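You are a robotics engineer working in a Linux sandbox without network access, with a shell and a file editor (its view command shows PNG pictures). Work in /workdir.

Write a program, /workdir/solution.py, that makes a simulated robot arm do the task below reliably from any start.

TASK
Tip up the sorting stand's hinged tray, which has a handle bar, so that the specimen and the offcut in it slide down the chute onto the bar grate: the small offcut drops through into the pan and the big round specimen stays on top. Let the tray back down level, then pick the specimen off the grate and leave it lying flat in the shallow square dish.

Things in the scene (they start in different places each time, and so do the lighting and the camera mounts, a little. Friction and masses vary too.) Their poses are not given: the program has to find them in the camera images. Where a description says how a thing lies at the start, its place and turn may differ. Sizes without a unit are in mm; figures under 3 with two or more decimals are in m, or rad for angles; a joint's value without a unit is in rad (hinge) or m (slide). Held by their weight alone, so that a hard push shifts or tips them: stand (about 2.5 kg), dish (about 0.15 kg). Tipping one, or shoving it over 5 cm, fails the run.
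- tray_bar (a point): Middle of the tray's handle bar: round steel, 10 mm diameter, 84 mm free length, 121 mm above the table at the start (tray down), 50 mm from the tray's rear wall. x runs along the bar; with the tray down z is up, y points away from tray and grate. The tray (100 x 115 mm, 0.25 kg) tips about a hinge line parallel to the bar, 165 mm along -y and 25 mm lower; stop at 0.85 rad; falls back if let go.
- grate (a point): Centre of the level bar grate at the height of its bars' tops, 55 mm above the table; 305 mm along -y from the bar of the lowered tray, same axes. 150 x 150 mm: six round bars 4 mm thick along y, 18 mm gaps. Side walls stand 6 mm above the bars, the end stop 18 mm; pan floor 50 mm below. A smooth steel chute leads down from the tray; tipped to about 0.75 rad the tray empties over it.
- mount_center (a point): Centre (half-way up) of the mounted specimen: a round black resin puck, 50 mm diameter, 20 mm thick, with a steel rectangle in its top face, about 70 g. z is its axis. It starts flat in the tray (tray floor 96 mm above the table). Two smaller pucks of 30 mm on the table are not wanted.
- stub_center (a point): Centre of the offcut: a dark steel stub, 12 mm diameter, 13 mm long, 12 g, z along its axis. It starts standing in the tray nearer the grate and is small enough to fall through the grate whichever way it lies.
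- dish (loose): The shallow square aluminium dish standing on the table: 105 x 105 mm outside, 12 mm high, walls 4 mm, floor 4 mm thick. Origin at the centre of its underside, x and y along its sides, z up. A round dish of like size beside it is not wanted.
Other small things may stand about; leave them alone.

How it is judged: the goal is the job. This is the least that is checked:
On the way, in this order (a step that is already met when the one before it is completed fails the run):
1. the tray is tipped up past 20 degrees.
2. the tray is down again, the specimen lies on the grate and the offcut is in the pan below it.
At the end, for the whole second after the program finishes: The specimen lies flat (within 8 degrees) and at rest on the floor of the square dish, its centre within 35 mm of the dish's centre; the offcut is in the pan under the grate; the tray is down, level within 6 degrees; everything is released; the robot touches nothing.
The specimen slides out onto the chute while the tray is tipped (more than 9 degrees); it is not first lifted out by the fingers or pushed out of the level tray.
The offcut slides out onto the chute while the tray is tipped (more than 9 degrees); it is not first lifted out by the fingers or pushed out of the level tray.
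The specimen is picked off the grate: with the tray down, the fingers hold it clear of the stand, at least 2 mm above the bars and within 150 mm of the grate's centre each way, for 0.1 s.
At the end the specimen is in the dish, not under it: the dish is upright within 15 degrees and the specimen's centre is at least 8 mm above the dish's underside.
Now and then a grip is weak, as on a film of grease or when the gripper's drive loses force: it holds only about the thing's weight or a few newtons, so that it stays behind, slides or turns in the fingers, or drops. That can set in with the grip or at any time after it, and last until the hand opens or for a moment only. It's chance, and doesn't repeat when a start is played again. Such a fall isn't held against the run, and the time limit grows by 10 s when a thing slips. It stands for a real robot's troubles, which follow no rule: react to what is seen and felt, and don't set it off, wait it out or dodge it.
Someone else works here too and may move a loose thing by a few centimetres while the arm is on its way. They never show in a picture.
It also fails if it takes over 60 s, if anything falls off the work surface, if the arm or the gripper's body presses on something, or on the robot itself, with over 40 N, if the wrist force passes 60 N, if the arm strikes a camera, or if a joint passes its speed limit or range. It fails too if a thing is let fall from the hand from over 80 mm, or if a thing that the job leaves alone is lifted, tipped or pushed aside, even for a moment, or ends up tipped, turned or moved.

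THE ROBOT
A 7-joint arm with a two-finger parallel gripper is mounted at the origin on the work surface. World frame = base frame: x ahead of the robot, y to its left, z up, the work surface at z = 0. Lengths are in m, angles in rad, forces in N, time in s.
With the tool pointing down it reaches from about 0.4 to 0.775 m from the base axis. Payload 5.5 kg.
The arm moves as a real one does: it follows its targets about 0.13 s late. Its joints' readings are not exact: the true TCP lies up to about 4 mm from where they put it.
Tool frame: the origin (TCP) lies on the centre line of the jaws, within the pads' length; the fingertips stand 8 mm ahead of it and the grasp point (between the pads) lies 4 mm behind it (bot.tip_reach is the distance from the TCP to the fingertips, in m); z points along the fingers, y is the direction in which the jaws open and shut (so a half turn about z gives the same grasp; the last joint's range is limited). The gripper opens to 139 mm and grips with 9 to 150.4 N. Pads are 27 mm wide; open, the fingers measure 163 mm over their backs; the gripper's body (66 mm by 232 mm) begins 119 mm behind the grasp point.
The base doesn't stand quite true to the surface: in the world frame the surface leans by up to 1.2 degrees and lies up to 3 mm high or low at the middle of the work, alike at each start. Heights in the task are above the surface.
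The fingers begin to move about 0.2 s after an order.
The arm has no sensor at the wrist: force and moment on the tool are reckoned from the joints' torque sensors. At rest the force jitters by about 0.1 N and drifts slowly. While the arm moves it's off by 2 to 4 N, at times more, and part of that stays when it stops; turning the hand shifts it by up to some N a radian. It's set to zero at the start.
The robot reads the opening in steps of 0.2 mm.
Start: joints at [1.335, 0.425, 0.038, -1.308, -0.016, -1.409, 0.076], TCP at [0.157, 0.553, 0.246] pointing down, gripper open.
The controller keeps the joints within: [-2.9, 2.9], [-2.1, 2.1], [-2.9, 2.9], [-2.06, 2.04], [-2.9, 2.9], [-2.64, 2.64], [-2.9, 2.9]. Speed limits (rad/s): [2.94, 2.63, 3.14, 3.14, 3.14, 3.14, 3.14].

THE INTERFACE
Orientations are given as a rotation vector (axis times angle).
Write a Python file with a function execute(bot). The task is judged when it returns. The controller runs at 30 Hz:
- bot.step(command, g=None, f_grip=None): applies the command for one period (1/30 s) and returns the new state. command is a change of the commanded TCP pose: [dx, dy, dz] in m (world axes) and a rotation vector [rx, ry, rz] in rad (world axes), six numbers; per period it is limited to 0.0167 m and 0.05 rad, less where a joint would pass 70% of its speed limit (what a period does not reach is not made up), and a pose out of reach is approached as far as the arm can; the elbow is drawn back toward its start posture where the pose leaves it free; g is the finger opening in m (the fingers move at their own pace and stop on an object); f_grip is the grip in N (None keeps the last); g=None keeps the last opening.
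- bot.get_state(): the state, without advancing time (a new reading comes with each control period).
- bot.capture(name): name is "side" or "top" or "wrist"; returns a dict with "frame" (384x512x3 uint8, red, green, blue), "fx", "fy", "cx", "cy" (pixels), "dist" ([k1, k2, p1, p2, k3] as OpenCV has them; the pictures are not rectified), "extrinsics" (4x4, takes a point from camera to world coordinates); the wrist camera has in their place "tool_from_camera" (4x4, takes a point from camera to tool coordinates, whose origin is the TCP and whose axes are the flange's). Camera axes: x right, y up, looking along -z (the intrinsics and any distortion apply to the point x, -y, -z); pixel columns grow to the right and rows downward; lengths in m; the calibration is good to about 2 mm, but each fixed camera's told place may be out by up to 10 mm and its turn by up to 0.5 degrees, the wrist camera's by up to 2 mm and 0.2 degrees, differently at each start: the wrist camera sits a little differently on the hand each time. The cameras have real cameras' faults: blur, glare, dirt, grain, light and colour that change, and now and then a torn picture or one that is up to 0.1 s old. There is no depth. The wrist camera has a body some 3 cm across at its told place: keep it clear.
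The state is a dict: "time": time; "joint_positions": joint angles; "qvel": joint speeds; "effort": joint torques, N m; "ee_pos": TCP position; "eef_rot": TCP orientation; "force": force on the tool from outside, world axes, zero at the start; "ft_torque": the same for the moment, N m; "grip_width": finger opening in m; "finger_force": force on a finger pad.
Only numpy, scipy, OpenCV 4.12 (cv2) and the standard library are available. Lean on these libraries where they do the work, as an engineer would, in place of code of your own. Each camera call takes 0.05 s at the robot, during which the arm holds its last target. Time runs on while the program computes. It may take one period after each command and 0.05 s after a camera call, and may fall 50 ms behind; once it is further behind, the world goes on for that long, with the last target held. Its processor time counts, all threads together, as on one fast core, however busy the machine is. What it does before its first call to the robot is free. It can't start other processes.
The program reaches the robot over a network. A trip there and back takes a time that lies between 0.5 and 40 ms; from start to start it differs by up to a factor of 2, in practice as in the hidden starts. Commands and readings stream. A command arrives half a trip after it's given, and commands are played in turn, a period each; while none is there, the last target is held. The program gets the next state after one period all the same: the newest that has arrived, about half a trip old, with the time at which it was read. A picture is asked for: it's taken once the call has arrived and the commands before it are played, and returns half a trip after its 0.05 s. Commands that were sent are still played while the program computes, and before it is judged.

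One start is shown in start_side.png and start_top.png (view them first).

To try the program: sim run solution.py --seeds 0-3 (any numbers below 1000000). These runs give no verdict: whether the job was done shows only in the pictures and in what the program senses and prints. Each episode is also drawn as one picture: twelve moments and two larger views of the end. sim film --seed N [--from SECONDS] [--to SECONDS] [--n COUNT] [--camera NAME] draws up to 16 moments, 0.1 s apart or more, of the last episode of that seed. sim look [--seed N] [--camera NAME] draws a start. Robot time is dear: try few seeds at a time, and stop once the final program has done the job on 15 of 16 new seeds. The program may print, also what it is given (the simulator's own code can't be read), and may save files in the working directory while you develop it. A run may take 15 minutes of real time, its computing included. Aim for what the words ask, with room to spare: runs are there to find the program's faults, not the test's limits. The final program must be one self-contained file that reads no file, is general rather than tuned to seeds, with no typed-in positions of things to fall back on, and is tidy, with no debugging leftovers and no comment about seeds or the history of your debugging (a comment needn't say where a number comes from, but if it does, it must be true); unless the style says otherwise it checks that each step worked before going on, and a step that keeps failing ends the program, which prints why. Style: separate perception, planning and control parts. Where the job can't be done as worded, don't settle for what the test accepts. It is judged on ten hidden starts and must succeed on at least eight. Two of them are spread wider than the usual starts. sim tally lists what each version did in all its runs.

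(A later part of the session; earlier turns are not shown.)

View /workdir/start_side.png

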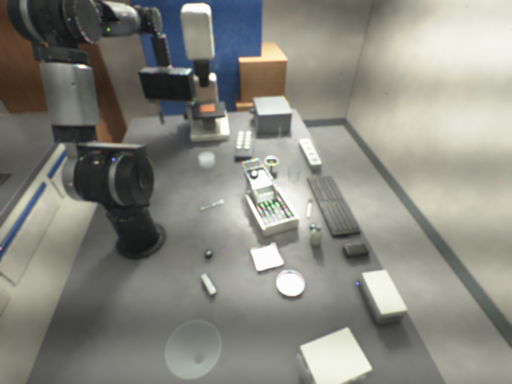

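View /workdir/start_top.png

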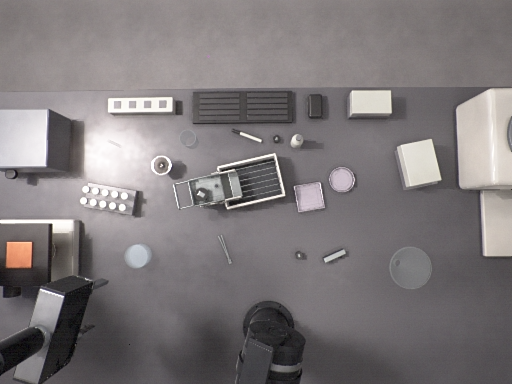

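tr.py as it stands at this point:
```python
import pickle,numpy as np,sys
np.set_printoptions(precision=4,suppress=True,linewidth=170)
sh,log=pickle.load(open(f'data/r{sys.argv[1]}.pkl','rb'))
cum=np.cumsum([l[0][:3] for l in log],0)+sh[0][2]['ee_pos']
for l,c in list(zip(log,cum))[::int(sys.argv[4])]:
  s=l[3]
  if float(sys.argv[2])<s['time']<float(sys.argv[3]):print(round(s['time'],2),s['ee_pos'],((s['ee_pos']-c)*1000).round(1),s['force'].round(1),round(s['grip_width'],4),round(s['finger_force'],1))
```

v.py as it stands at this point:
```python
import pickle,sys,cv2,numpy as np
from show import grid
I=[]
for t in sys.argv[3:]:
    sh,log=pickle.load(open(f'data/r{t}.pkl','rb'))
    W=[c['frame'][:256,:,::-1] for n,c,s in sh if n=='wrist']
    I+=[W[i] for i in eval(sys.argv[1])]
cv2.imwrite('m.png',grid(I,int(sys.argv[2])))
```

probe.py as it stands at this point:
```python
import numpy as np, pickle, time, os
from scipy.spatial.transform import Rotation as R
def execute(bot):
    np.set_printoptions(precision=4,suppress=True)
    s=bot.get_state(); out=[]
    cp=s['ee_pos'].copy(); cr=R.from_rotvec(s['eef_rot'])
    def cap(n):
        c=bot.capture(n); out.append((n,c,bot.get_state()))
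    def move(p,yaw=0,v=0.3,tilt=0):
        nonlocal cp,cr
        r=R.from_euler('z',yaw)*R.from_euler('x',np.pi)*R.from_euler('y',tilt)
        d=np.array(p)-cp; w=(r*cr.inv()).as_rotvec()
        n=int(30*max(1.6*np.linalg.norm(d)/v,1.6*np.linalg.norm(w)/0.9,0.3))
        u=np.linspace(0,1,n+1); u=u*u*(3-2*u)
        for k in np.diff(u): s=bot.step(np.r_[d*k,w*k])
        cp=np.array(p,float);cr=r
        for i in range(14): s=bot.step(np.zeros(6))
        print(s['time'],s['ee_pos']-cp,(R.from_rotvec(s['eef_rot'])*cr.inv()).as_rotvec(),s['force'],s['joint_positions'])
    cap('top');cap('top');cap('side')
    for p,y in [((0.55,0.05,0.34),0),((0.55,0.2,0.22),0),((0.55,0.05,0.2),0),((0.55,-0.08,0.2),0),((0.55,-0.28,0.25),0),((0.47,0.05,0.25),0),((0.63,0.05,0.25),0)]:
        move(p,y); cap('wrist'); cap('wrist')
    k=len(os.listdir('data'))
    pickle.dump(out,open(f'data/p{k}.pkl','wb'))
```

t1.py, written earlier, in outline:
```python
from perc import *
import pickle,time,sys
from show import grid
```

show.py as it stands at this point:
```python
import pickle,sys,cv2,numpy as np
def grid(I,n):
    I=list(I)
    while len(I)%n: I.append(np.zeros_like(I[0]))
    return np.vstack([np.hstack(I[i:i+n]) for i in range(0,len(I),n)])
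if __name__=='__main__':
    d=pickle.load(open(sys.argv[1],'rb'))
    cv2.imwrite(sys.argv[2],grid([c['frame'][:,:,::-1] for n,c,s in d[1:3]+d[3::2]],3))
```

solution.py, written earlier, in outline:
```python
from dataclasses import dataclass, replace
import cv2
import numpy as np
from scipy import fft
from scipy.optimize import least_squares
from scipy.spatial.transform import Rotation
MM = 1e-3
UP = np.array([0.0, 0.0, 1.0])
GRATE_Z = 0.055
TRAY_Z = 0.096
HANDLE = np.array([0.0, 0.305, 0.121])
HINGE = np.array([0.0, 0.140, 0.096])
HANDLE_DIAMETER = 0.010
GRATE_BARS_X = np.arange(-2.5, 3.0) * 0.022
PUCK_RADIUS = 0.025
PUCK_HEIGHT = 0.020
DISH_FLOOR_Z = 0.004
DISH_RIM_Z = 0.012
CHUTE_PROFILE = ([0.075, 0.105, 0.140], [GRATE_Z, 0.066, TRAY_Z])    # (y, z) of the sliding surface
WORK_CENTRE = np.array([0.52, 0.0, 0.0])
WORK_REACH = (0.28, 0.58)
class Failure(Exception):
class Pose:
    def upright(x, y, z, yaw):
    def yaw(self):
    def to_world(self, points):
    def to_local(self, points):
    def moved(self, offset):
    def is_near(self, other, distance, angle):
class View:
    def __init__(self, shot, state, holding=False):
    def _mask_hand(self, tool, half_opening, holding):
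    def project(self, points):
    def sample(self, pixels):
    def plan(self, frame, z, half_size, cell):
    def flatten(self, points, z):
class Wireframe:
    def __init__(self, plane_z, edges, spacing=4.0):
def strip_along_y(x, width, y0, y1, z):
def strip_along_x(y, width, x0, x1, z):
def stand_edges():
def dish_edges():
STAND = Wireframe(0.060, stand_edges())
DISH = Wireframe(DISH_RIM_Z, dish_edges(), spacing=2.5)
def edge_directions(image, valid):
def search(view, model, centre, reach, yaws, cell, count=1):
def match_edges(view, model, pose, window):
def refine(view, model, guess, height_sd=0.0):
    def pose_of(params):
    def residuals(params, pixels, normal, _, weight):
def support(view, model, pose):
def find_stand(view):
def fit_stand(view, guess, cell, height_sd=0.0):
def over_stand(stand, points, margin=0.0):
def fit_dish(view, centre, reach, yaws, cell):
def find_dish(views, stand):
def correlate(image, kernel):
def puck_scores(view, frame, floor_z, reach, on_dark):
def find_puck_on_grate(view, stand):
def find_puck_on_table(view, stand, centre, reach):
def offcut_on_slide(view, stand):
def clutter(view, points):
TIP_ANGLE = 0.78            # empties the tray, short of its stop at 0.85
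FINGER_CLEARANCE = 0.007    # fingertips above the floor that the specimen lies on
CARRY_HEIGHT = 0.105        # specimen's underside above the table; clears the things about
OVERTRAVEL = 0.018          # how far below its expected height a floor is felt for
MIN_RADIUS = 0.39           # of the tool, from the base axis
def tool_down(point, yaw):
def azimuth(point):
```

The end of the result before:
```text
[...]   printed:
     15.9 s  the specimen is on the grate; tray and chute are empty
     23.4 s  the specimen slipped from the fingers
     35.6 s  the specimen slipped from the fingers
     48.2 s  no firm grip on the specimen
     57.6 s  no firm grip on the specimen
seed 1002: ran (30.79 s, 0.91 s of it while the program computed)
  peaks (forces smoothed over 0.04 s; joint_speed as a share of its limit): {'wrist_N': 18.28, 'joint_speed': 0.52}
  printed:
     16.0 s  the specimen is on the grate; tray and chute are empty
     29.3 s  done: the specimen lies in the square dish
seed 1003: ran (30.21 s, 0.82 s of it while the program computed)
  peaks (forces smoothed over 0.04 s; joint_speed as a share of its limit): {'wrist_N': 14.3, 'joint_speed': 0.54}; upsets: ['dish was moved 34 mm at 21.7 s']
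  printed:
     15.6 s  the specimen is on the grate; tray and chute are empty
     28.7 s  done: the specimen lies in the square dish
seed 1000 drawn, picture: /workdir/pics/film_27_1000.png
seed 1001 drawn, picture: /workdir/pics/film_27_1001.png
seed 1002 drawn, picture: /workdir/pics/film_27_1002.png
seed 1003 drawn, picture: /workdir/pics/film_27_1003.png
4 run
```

```bash
cd /workdir; python3 tr.py 19056_976 26 32 2; python3 v.py "[3,4,5,6,-1]" 3 19056_976; sim film --seed 1001 --from 19 --to 26 --n 16 --camera wrist; sim film --seed 1001 --from 26 --to 59.6 --n 16 --camera wrist
```

View /workdir/pics/film_27_1001.png

View /workdir/m.png

```text
26.04 [ 0.3516 -0.2526  0.0477] [-2.8  0.9  0.2] [-0.1  0.4 -0. ] 0.0999 0.0
26.11 [ 0.3528 -0.253   0.0473] [-1.6  0.4 -0.2] [0.7 0.9 1.5] 0.0999 0.0
26.18 [ 0.3537 -0.2533  0.0478] [-0.7  0.2  0.3] [0.6 1.  1.3] 0.0999 0.0
26.24 [ 0.3543 -0.2534  0.0483] [-0.1 -0.   0.8] [0.6 1.2 1.9] 0.0999 0.0
26.31 [ 0.3545 -0.2535  0.0485] [ 0.2 -0.1  1. ] [0.3 2.  2.1] 0.0999 0.0
26.38 [ 0.3547 -0.2535  0.0485] [ 0.3 -0.   1.1] [0.4 2.2 1.8] 0.0999 0.0
26.44 [ 0.3547 -0.2534  0.0485] [0.4 0.  1. ] [0.1 1.7 1.7] 0.0999 0.0
26.57 [ 0.3548 -0.2534  0.0485] [0.5 0.5 1. ] [0.4 1.9 1.7] 0.0999 0.0
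26.64 [ 0.3548 -0.2534  0.0485] [0.5 1.1 1. ] [0.6 1.8 1.4] 0.0999 0.0
26.71 [ 0.3546 -0.2534  0.0482] [0.2 1.  0.7] [-0.3  1.6  1.2] 0.0999 0.0
26.77 [ 0.3544 -0.2536  0.0479] [0.1 0.8 0.5] [-0.2  1.5  1.4] 0.092 0.0
26.84 [ 0.3544 -0.2538  0.0478] [0.  0.6 0.3] [-0.6  1.7  1.6] 0.0779 0.0
26.91 [ 0.3544 -0.254   0.0477] [0.1 0.5 0.2] [-0.4  1.6  1.8] 0.0735 0.0
26.98 [ 0.3545 -0.254   0.0477] [0.2 0.4 1.8] [-0.4  1.6  1.9] 0.0724 0.0
27.04 [ 0.3546 -0.2541  0.0474] [0.3 0.4 3.1] [-0.4  2.4  1.7] 0.072 0.0
27.11 [ 0.3554 -0.2545  0.0465] [ 1.1 -0.1  3.9] [-0.2  1.7  1.4] 0.072 0.0
27.18 [ 0.3554 -0.2546  0.0448] [ 1.1 -0.2  3.9] [0.1 0.8 1.4] 0.072 0.0
27.24 [ 0.355  -0.2543  0.0429] [0.7 0.1 3.6] [0.3 0.4 1.6] 0.072 0.0
27.31 [ 0.3547 -0.2542  0.041 ] [0.4 0.2 3.3] [0.8 0.8 1.4] 0.072 0.0
27.38 [ 0.3546 -0.2541  0.0393] [0.2 0.3 3.2] [0.8 2.2 1.9] 0.072 0.0
27.44 [ 0.3545 -0.2542  0.0377] [0.2 0.3 3.2] [0.4 1.6 1.9] 0.072 0.0
27.51 [ 0.3545 -0.2542  0.0361] [0.2 0.3 3.3] [0.1 1.3 2. ] 0.072 0.0
27.57 [ 0.3546 -0.2541  0.0346] [0.2 0.3 3.3] [-0.4  0.8  3. ] 0.072 0.0
27.64 [ 0.3546 -0.2541  0.033 ] [0.2 0.3 3.4] [-0.2  0.8  2.4] 0.072 0.0
27.71 [ 0.3545 -0.2542  0.0313] [0.2 0.3 3.4] [-0.5  1.3  2.4] 0.072 0.0
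27.77 [ 0.3545 -0.2541  0.0297] [0.2 0.3 3.4] [-0.2  0.8  3.1] 0.072 0.0
27.84 [ 0.3545 -0.2541  0.0281] [0.2 0.3 3.3] [0.1 1.7 2.7] 0.072 0.0
27.91 [ 0.3545 -0.2541  0.0264] [0.2 0.3 3.3] [0.5 1.5 2.6] 0.072 0.0
27.98 [ 0.3545 -0.2541  0.0248] [0.2 0.3 3.3] [-0.8  1.2  3. ] 0.072 0.0
28.04 [ 0.3545 -0.2541  0.0232] [0.1 0.3 1.7] [0.  1.8 2.5] 0.072 0.0
28.11 [ 0.3543 -0.254   0.022 ] [-0.1  0.4  0.5] [-0.3  1.   1.7] 0.072 0.0
28.18 [ 0.3542 -0.254   0.0215] [-0.1  0.5  0.9] [-0.4  0.8  1.5] 0.072 0.0
28.24 [ 0.3545 -0.2541  0.0213] [0.2 0.3 1.6] [-0.7  1.   2. ] 0.072 0.0
28.31 [ 0.3548 -0.2542  0.0209] [0.4 0.2 2. ] [-0.9  1.3  2. ] 0.072 0.0
28.38 [ 0.3548 -0.2542  0.0202] [0.5 0.2 2.2] [-0.9  0.5  2.3] 0.072 0.0
28.44 [ 0.3547 -0.2541  0.0193] [0.4 0.3 2.1] [-0.4  0.7  2.6] 0.072 0.0
28.51 [ 0.3546 -0.2541  0.0183] [0.3 0.4 1.9] [-0.1  0.7  3. ] 0.072 0.0
28.57 [ 0.3545 -0.254   0.0173] [0.2 0.4 1.9] [0.2 0.7 2.5] 0.072 0.0
28.64 [ 0.3545 -0.2541  0.0164] [0.1 0.4 1.8] [0.4 0.6 2.6] 0.072 0.0
28.71 [ 0.3545 -0.2541  0.0156] [0.2 0.4 1.8] [0.4 1.3 2. ] 0.072 0.0
28.77 [ 0.3545 -0.2541  0.0148] [0.2 0.3 1.9] [1.  1.  2.1] 0.072 0.0
28.84 [ 0.3545 -0.2541  0.0139] [0.2 0.3 1.9] [0.1 1.  2.4] 0.072 0.0
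28.91 [ 0.3546 -0.2541  0.0131] [0.2 0.3 1.9] [0.3 2.  1.8] 0.072 0.0
28.98 [ 0.3545 -0.2541  0.0122] [0.2 0.4 1.9] [-0.   2.1  0.8] 0.072 0.0
29.04 [ 0.3545 -0.2541  0.0113] [0.2 0.4 1.9] [0.3 1.9 0.2] 0.072 0.0
29.11 [ 0.3546 -0.2541  0.0105] [0.2 0.4 1.9] [-0.1  1.6  0.5] 0.072 0.0
29.18 [ 0.3546 -0.2541  0.0097] [0.2 0.3 2. ] [-4.7  6.6 34.6] 0.072 17.1
29.24 [ 0.3546 -0.2541  0.0096] [ 0.3  0.3 -1.8] [-10.2  11.1  65.3] 0.072 32.4
29.31 [ 0.3546 -0.2541  0.0099] [ 0.2  0.3 -3.9] [-1.   1.4  7. ] 0.072 3.4
29.38 [ 0.354  -0.2536  0.0106] [-0.3  0.8 -3.2] [-0.7  0.9  0.2] 0.072 0.0
29.44 [ 0.3538 -0.2535  0.0117] [-0.6  0.9 -2.1] [0.3 1.4 0.8] 0.072 0.0
29.51 [ 0.3539 -0.2537  0.0126] [-0.4  0.7 -1.2] [-0.3  0.9  1.3] 0.072 0.0
29.57 [ 0.3541 -0.254   0.0131] [-0.2  0.5 -0.6] [0.5 1.7 1.2] 0.0638 0.0
29.64 [ 0.3542 -0.254   0.0133] [-0.2  0.4 -0.4] [0.9 1.  0.7] 0.0494 30.4
29.71 [ 0.3542 -0.254   0.0134] [-0.1  0.5 -0.3] [0.6 1.1 0.3] 0.0494 30.0
29.77 [ 0.3543 -0.2539  0.0135] [-0.1  0.5 -0.2] [0.5 1.1 0.1] 0.0494 30.0
29.84 [ 0.3543 -0.254   0.0137] [ 0.   0.5 -1.8] [ 0.1  0.9 -0.1] 0.0494 30.0
29.91 [ 0.3541 -0.2539  0.0142] [-0.2  0.6 -6.2] [ 0.4  1.1 -0.6] 0.0494 30.0
29.98 [ 0.3536 -0.2536  0.0163] [ -0.8   0.8 -12.1] [ 0.4  0.9 -1.9] 0.0494 30.0
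30.04 [ 0.3532 -0.2534  0.0212] [ -1.2   1.  -17.5] [-0.2  1.5 -1.5] 0.0494 30.0
30.11 [ 0.3533 -0.2536  0.0294] [ -1.    0.9 -21.6] [-0.3  0.6 -1.9] 0.0494 30.0
30.18 [ 0.3538 -0.2538  0.0402] [ -0.6   0.6 -24.1] [ 0.1  2.  -1.8] 0.0494 30.0
30.24 [ 0.3543 -0.254   0.0527] [ -0.1   0.4 -25.1] [ 0.5 -0.4 -1.2] 0.0494 30.0
30.31 [ 0.3547 -0.2542  0.0661] [  0.4   0.3 -24.5] [-0.6  2.1 -0.2] 0.0494 30.0
30.38 [ 0.3551 -0.2543  0.0797] [  0.8   0.1 -22.3] [-0.2  1.1  0.1] 0.0494 30.0
30.44 [ 0.3555 -0.2545  0.0925] [  1.1  -0.1 -18.8] [0.5 0.1 0.4] 0.0494 30.0
30.51 [ 0.3557 -0.2546  0.1038] [  1.4  -0.2 -14. ] [0.  1.1 0.2] 0.0494 30.0
30.57 [ 0.3559 -0.2547  0.1129] [ 1.6 -0.3 -8.2] [-0.7  1.   0.6] 0.0494 30.0
30.64 [ 0.356  -0.2548  0.1191] [ 1.6  0.2 -2.4] [-1.8  0.2  0.7] 0.0494 30.0
30.71 [ 0.3558 -0.2547  0.122 ] [1.4 4.2 0.4] [-1.1  0.8 -0.5] 0.0494 30.0
30.77 [ 0.3555 -0.2557  0.1227] [ 0.9 10.6  1.2] [-1.8  2.  -0.5] 0.0494 30.0
30.84 [ 0.3554 -0.2597  0.1229] [ 0.7 16.2  1.4] [-0.8  3.3  0.8] 0.0494 30.0
30.91 [ 0.3556 -0.2668  0.1228] [ 0.7 19.5  1.4] [ 0.2  2.9 -0.2] 0.0494 30.0
30.98 [ 0.3556 -0.2762  0.1226] [ 0.5 19.8  1.1] [ 0.4  1.9 -0.4] 0.0494 30.0
31.04 [ 0.3554 -0.2863  0.1222] [ 0.2 17.   0.7] [-0.8  1.9  0.9] 0.0494 30.0
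31.11 [ 0.3549 -0.2956  0.1217] [-0.3 11.7  0.2] [-0.2  2.7  0.7] 0.0494 30.0
31.18 [ 0.3544 -0.3027  0.1211] [-0.8  5.1 -0.3] [ 0.4 -0.4  2.2] 0.0494 30.0
31.24 [ 0.354  -0.3065  0.1207] [-1.2  1.2 -0.7] [-0.4  0.9  0. ] 0.0494 30.0
31.31 [ 0.3541 -0.3075  0.1208] [-1.2  0.3 -0.7] [-0.9  2.2  1.2] 0.0494 30.0
31.38 [ 0.3546 -0.3072  0.1208] [-0.7  0.6 -0.6] [-1.2  2.5  0.6] 0.0494 30.0
31.44 [ 0.355  -0.3069  0.121 ] [-0.2  0.9 -0.4] [-1.   1.8  0.2] 0.0494 30.0
31.51 [ 0.3554 -0.3068  0.1213] [ 0.1  1.  -0.2] [-1.5  2.4  0.5] 0.0494 30.0
31.57 [ 0.3557 -0.3068  0.1215] [0.4 1.  0.1] [-1.9  2.7  0.3] 0.0494 30.0
31.64 [ 0.3558 -0.3069  0.1217] [0.5 0.9 0.2] [-2.2  3.   0.4] 0.0494 30.0
31.77 [ 0.3557 -0.3072  0.1218] [-0.1  1.4  2.1] [-1.8  3.1  0.2] 0.0494 30.0
31.83 [ 0.3557 -0.3073  0.1217] [-2.   3.4  7.1] [-2.   3.6  1. ] 0.0494 30.0
31.9 [ 0.3569 -0.3088  0.1203] [-3.6  5.4 13.7] [-2.1  3.2  2.3] 0.0494 30.0
31.97 [ 0.3593 -0.3119  0.1157] [-4.7  6.7 19.4] [-1.4  2.1  3.7] 0.0494 30.0
picture: /workdir/pics/part_0_1001.png
picture: /workdir/pics/part_1_1001.png
```

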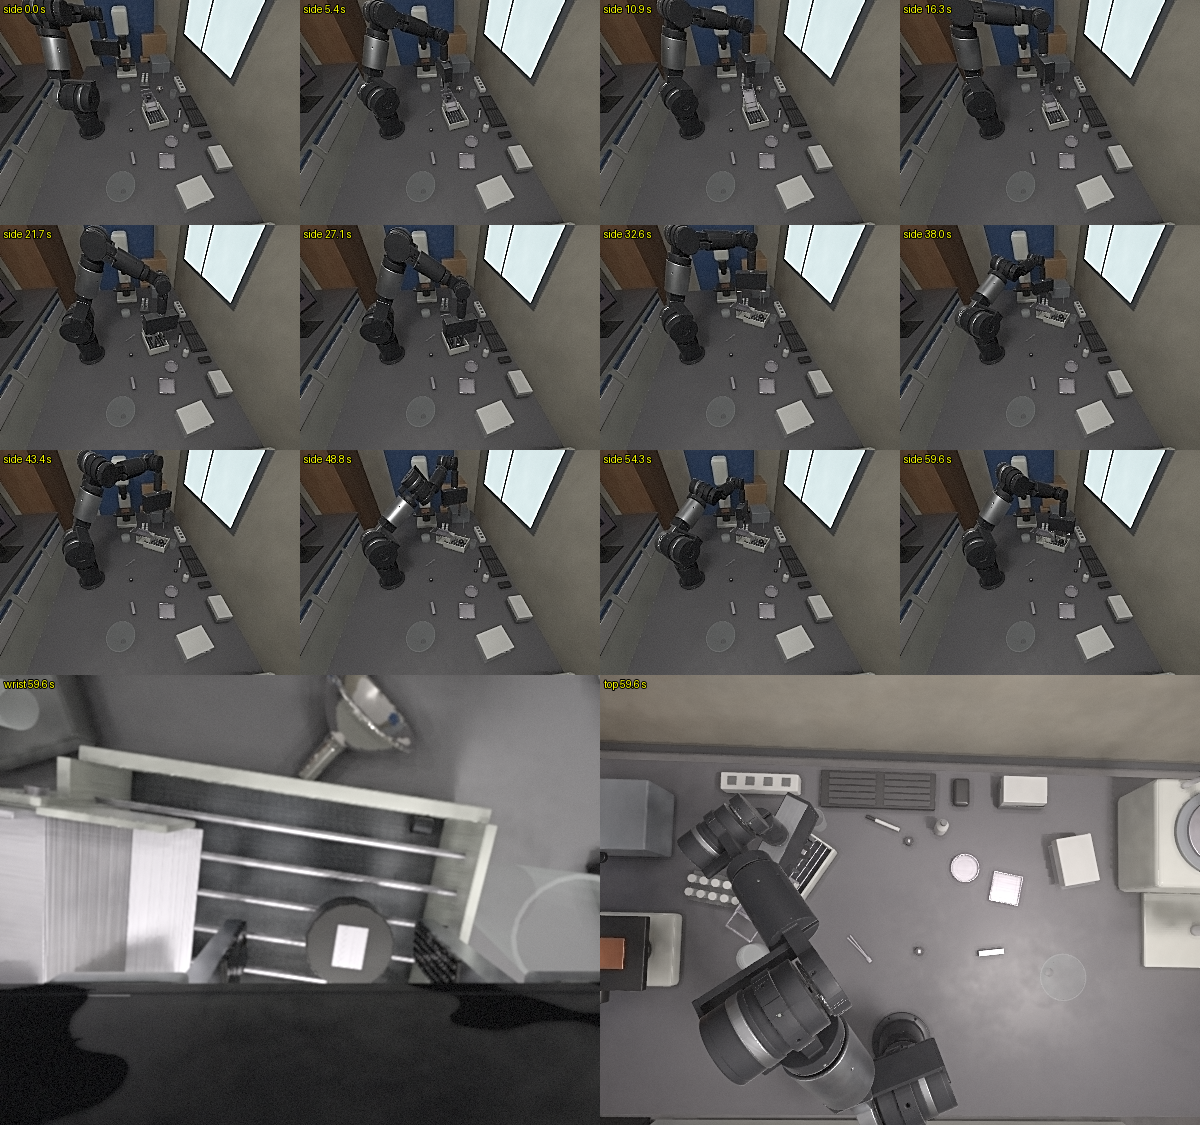

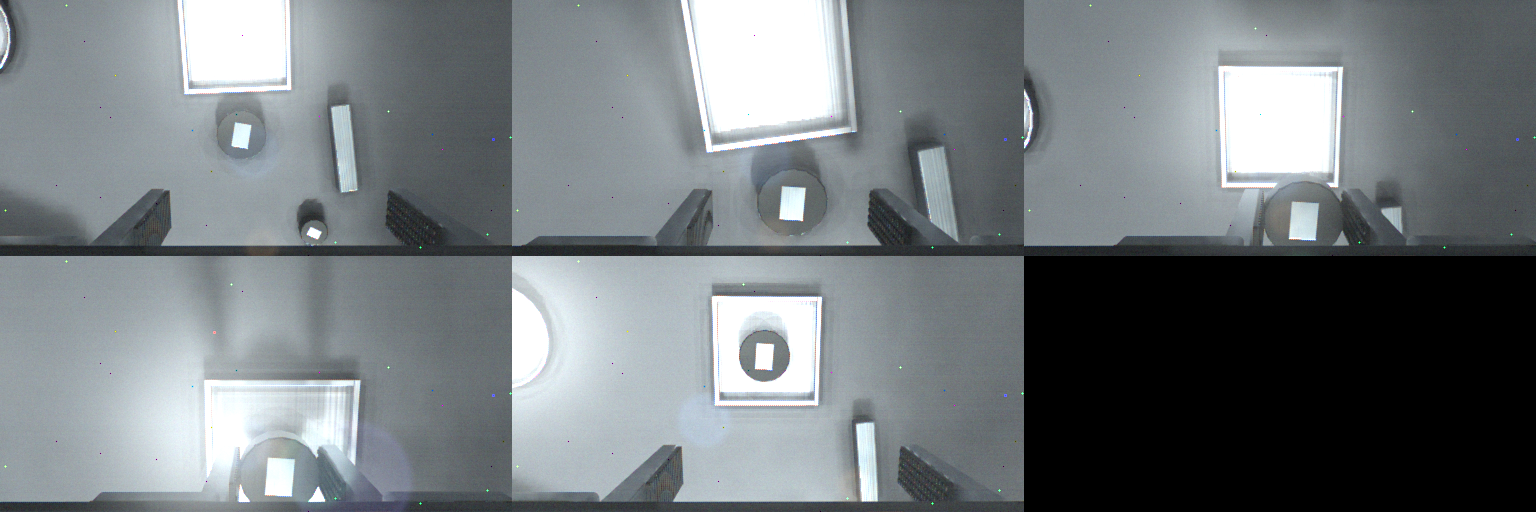

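View /workdir/pics/part_0_1001.png

View /workdir/pics/part_1_1001.png

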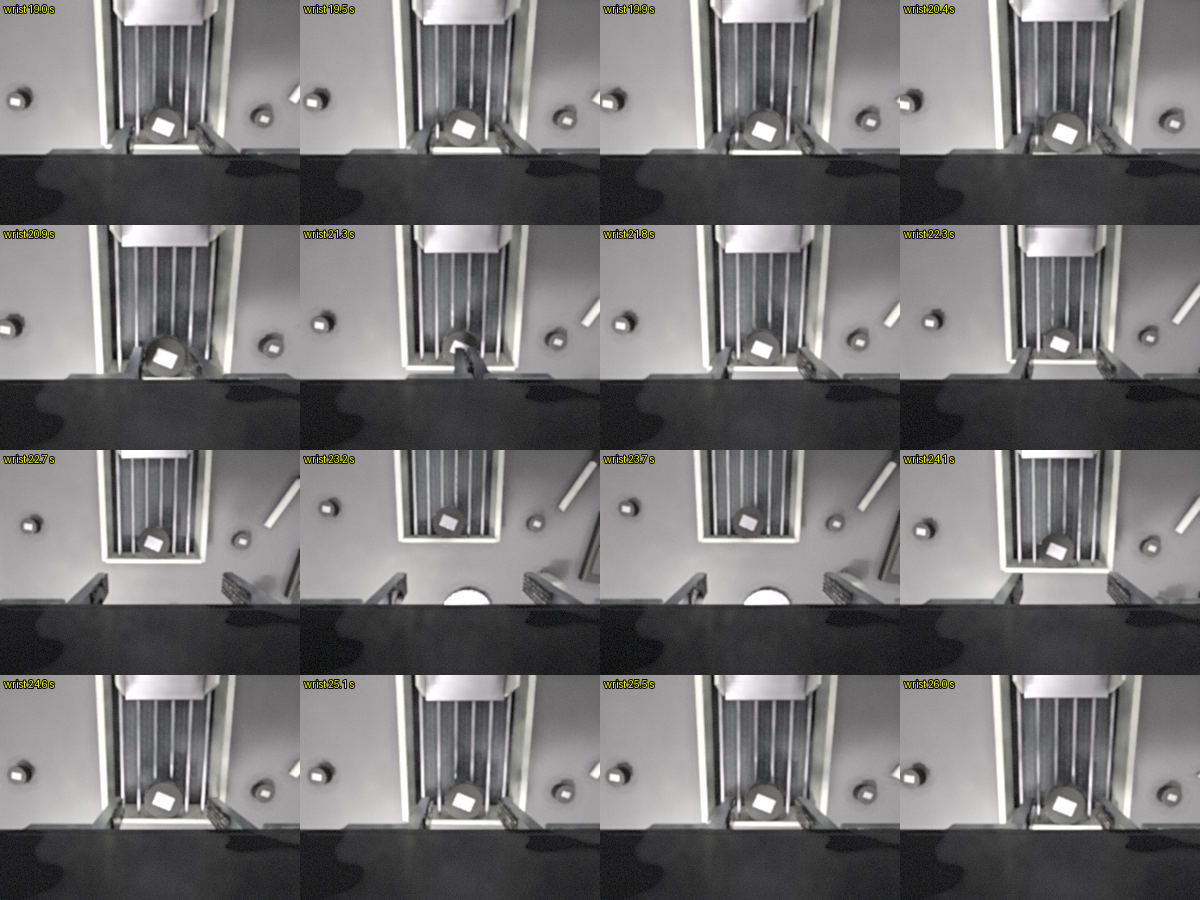

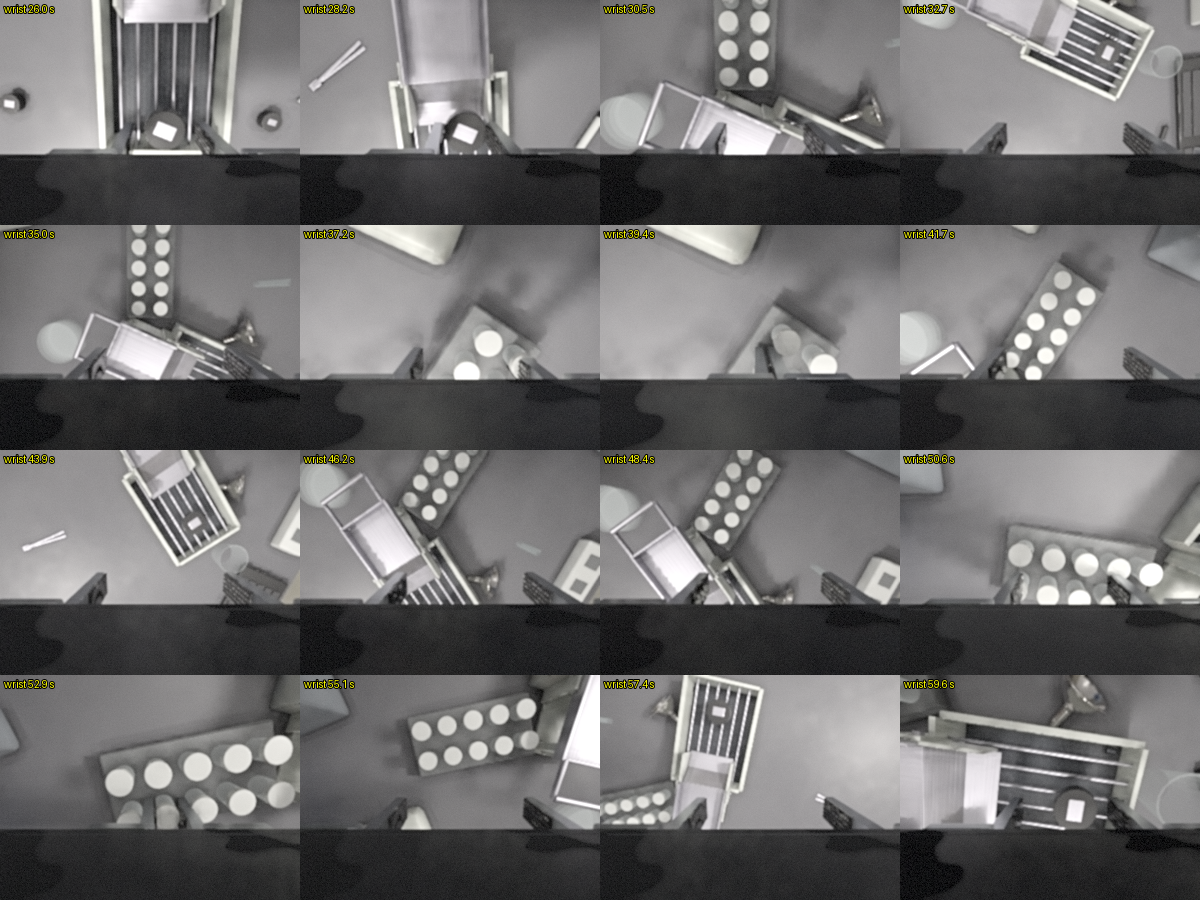

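```bash
cd /workdir; cat > probe.py <<'E'
import pickle
def execute(bot):
    out=[]
    for n in ('top','side')*3:
        c=bot.capture(n); out.append((n,c,bot.get_state()))
    pickle.dump(out,open('data/s1001.pkl','wb'))
E
sim run probe.py --seeds 1001; cat > t8.py <<'E'
from solution import *
import pickle
from t1 import draw
from show import grid
np.set_printoptions(precision=3,suppress=True,linewidth=190)
d=pickle.load(open('data/s1001.pkl','rb'));V=[View(c,s) for n,c,s in d];ims=[]
for k in (0,2,4):
  views=V[k:k+2];stand=find_stand(views[0]);print('stand',stand.pos,stand.yaw)
  for view in views:
    G=search(view, DISH, WORK_CENTRE, WORK_REACH, np.radians(np.arange(0, 90, 5)), 0.003, count=4)
    if k==0: ims.append(draw(view,[(DISH,g) for g in G],2,384))
    for g in G:
        F=[fit_dish(o,g.pos,.03,g.yaw+np.radians([-4,0,4]),.003) for o in views]
        print(g.pos,over_stand(stand,g.pos),[(f[0].pos[:2],support(o,DISH,f[0])) for f,o in zip(F,views)])
cv2.imwrite('m.png',grid(ims,2))
E
python3 t8.py
```

View /workdir/m.png

```text
seed 1001: ran (1.67 s)
  peaks (forces smoothed over 0.04 s; joint_speed as a share of its limit): {'wrist_N': 0.04, 'joint_speed': 0.0}
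1 run
stand [0.522 0.007 0.   ] 0.17645526943945422
[ 0.568 -0.024  0.   ] True [(array([ 0.569, -0.023]), array([0.937, 0.931, 0.981, 0.273])), (array([0.584, 0.001]), array([0.228, 0.79 , 0.745, 0.083]))]
[0.496 0.567 0.   ] False [(array([0.496, 0.568]), array([0.972, 0.901, 0.769, 0.897])), (array([0.499, 0.605]), array([0.706, 0.332, 0.47 , 0.666]))]
[ 0.496 -0.036  0.   ] True [(array([ 0.496, -0.036]), array([0.941, 0.912, 0.894, 0.106])), (array([ 0.507, -0.013]), array([0.926, 0.943, 0.299, 0.225]))]
[0.559 0.024 0.   ] True [(array([0.561, 0.024]), array([0.989, 0.681, 0.995, 0.508])), (array([0.578, 0.048]), array([0.444, 0.737, 0.974, 0.031]))]
[ 0.538 -0.348  0.   ] False [(array([ 0.532, -0.361]), array([0.07 , 0.211, 0.286, 0.047])), (array([ 0.537, -0.347]), array([0.969, 0.918, 0.914, 0.921]))]
[0.511 0.201 0.   ] True [(array([0.496, 0.229]), array([0.392, 0.194, 0.994, 0.977])), (array([0.512, 0.2  ]), array([0.902, 0.972, 0.791, 0.949]))]
[0.55 0.21 0.  ] False [(array([0.57 , 0.246]), array([0.569, 0.112, 0.   , 0.431])), (array([0.545, 0.211]), array([0.289, 0.724, 0.962, 0.947]))]
[ 0.619 -0.546  0.   ] False [(array([ 0.642, -0.571]), array([0.01 , 0.   , 0.123, 0.889])), (array([ 0.62 , -0.544]), array([0.95 , 0.002, 0.013, 0.975]))]
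stand [0.522 0.007 0.   ] 0.17648137798976066
[ 0.568 -0.024  0.   ] True [(array([ 0.569, -0.023]), array([0.937, 0.926, 0.98 , 0.27 ])), (array([0.583, 0.001]), array([0.232, 0.792, 0.765, 0.087]))]
[0.496 0.567 0.   ] False [(array([0.496, 0.568]), array([0.972, 0.901, 0.789, 0.898])), (array([0.498, 0.606]), array([0.689, 0.34 , 0.458, 0.668]))]
[ 0.496 -0.036  0.   ] True [(array([ 0.496, -0.036]), array([0.943, 0.91 , 0.893, 0.112])), (array([ 0.507, -0.013]), array([0.924, 0.94 , 0.298, 0.217]))]
[0.559 0.024 0.   ] True [(array([0.561, 0.023]), array([0.989, 0.703, 0.995, 0.498])), (array([0.578, 0.048]), array([0.451, 0.732, 0.974, 0.033]))]
[ 0.538 -0.348  0.   ] False [(array([ 0.532, -0.361]), array([0.064, 0.174, 0.249, 0.047])), (array([ 0.537, -0.347]), array([0.968, 0.917, 0.915, 0.92 ]))]
[0.511 0.201 0.   ] True [(array([0.496, 0.229]), array([0.399, 0.194, 0.994, 0.977])), (array([0.512, 0.201]), array([0.905, 0.972, 0.79 , 0.95 ]))]
[ 0.688 -0.531  0.   ] False [(array([ 0.661, -0.567]), array([0.001, 0.   , 0.86 , 0.775])), (array([ 0.688, -0.53 ]), array([0.   , 0.005, 0.977, 0.976]))]
[0.55  0.213 0.   ] False [(array([0.571, 0.243]), array([0.492, 0.099, 0.   , 0.376])), (array([0.545, 0.211]), array([0.307, 0.72 , 0.963, 0.948]))]
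stand [0.522 0.007 0.   ] 0.17650791632179405
[ 0.568 -0.024  0.   ] True [(array([ 0.569, -0.023]), array([0.938, 0.934, 0.98 , 0.265])), (array([0.584, 0.001]), array([0.226, 0.78 , 0.743, 0.101]))]
[0.496 0.567 0.   ] False [(array([0.496, 0.568]), array([0.972, 0.898, 0.781, 0.893])), (array([0.499, 0.606]), array([0.691, 0.319, 0.46 , 0.653]))]
[ 0.496 -0.036  0.   ] True [(array([ 0.496, -0.036]), array([0.941, 0.92 , 0.895, 0.101])), (array([ 0.507, -0.013]), array([0.926, 0.941, 0.29 , 0.238]))]
[0.559 0.024 0.   ] True [(array([0.561, 0.024]), array([0.989, 0.684, 0.995, 0.49 ])), (array([0.578, 0.048]), array([0.443, 0.727, 0.974, 0.048]))]
[ 0.538 -0.348  0.   ] False [(array([ 0.532, -0.361]), array([0.088, 0.235, 0.335, 0.049])), (array([ 0.537, -0.347]), array([0.968, 0.916, 0.916, 0.92 ]))]
[0.511 0.201 0.   ] True [(array([0.496, 0.229]), array([0.395, 0.197, 0.994, 0.978])), (array([0.512, 0.2  ]), array([0.902, 0.972, 0.794, 0.949]))]
[0.55 0.21 0.  ] False [(array([0.575, 0.209]), array([0.53 , 0.44 , 0.   , 0.186])), (array([0.545, 0.211]), array([0.296, 0.719, 0.962, 0.948]))]
[ 0.688 -0.528  0.   ] False [(array([ 0.703, -0.578]), array([0.244, 0.   , 0.038, 0.371])), (array([ 0.688, -0.53 ]), array([0.   , 0.002, 0.977, 0.976]))]
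```

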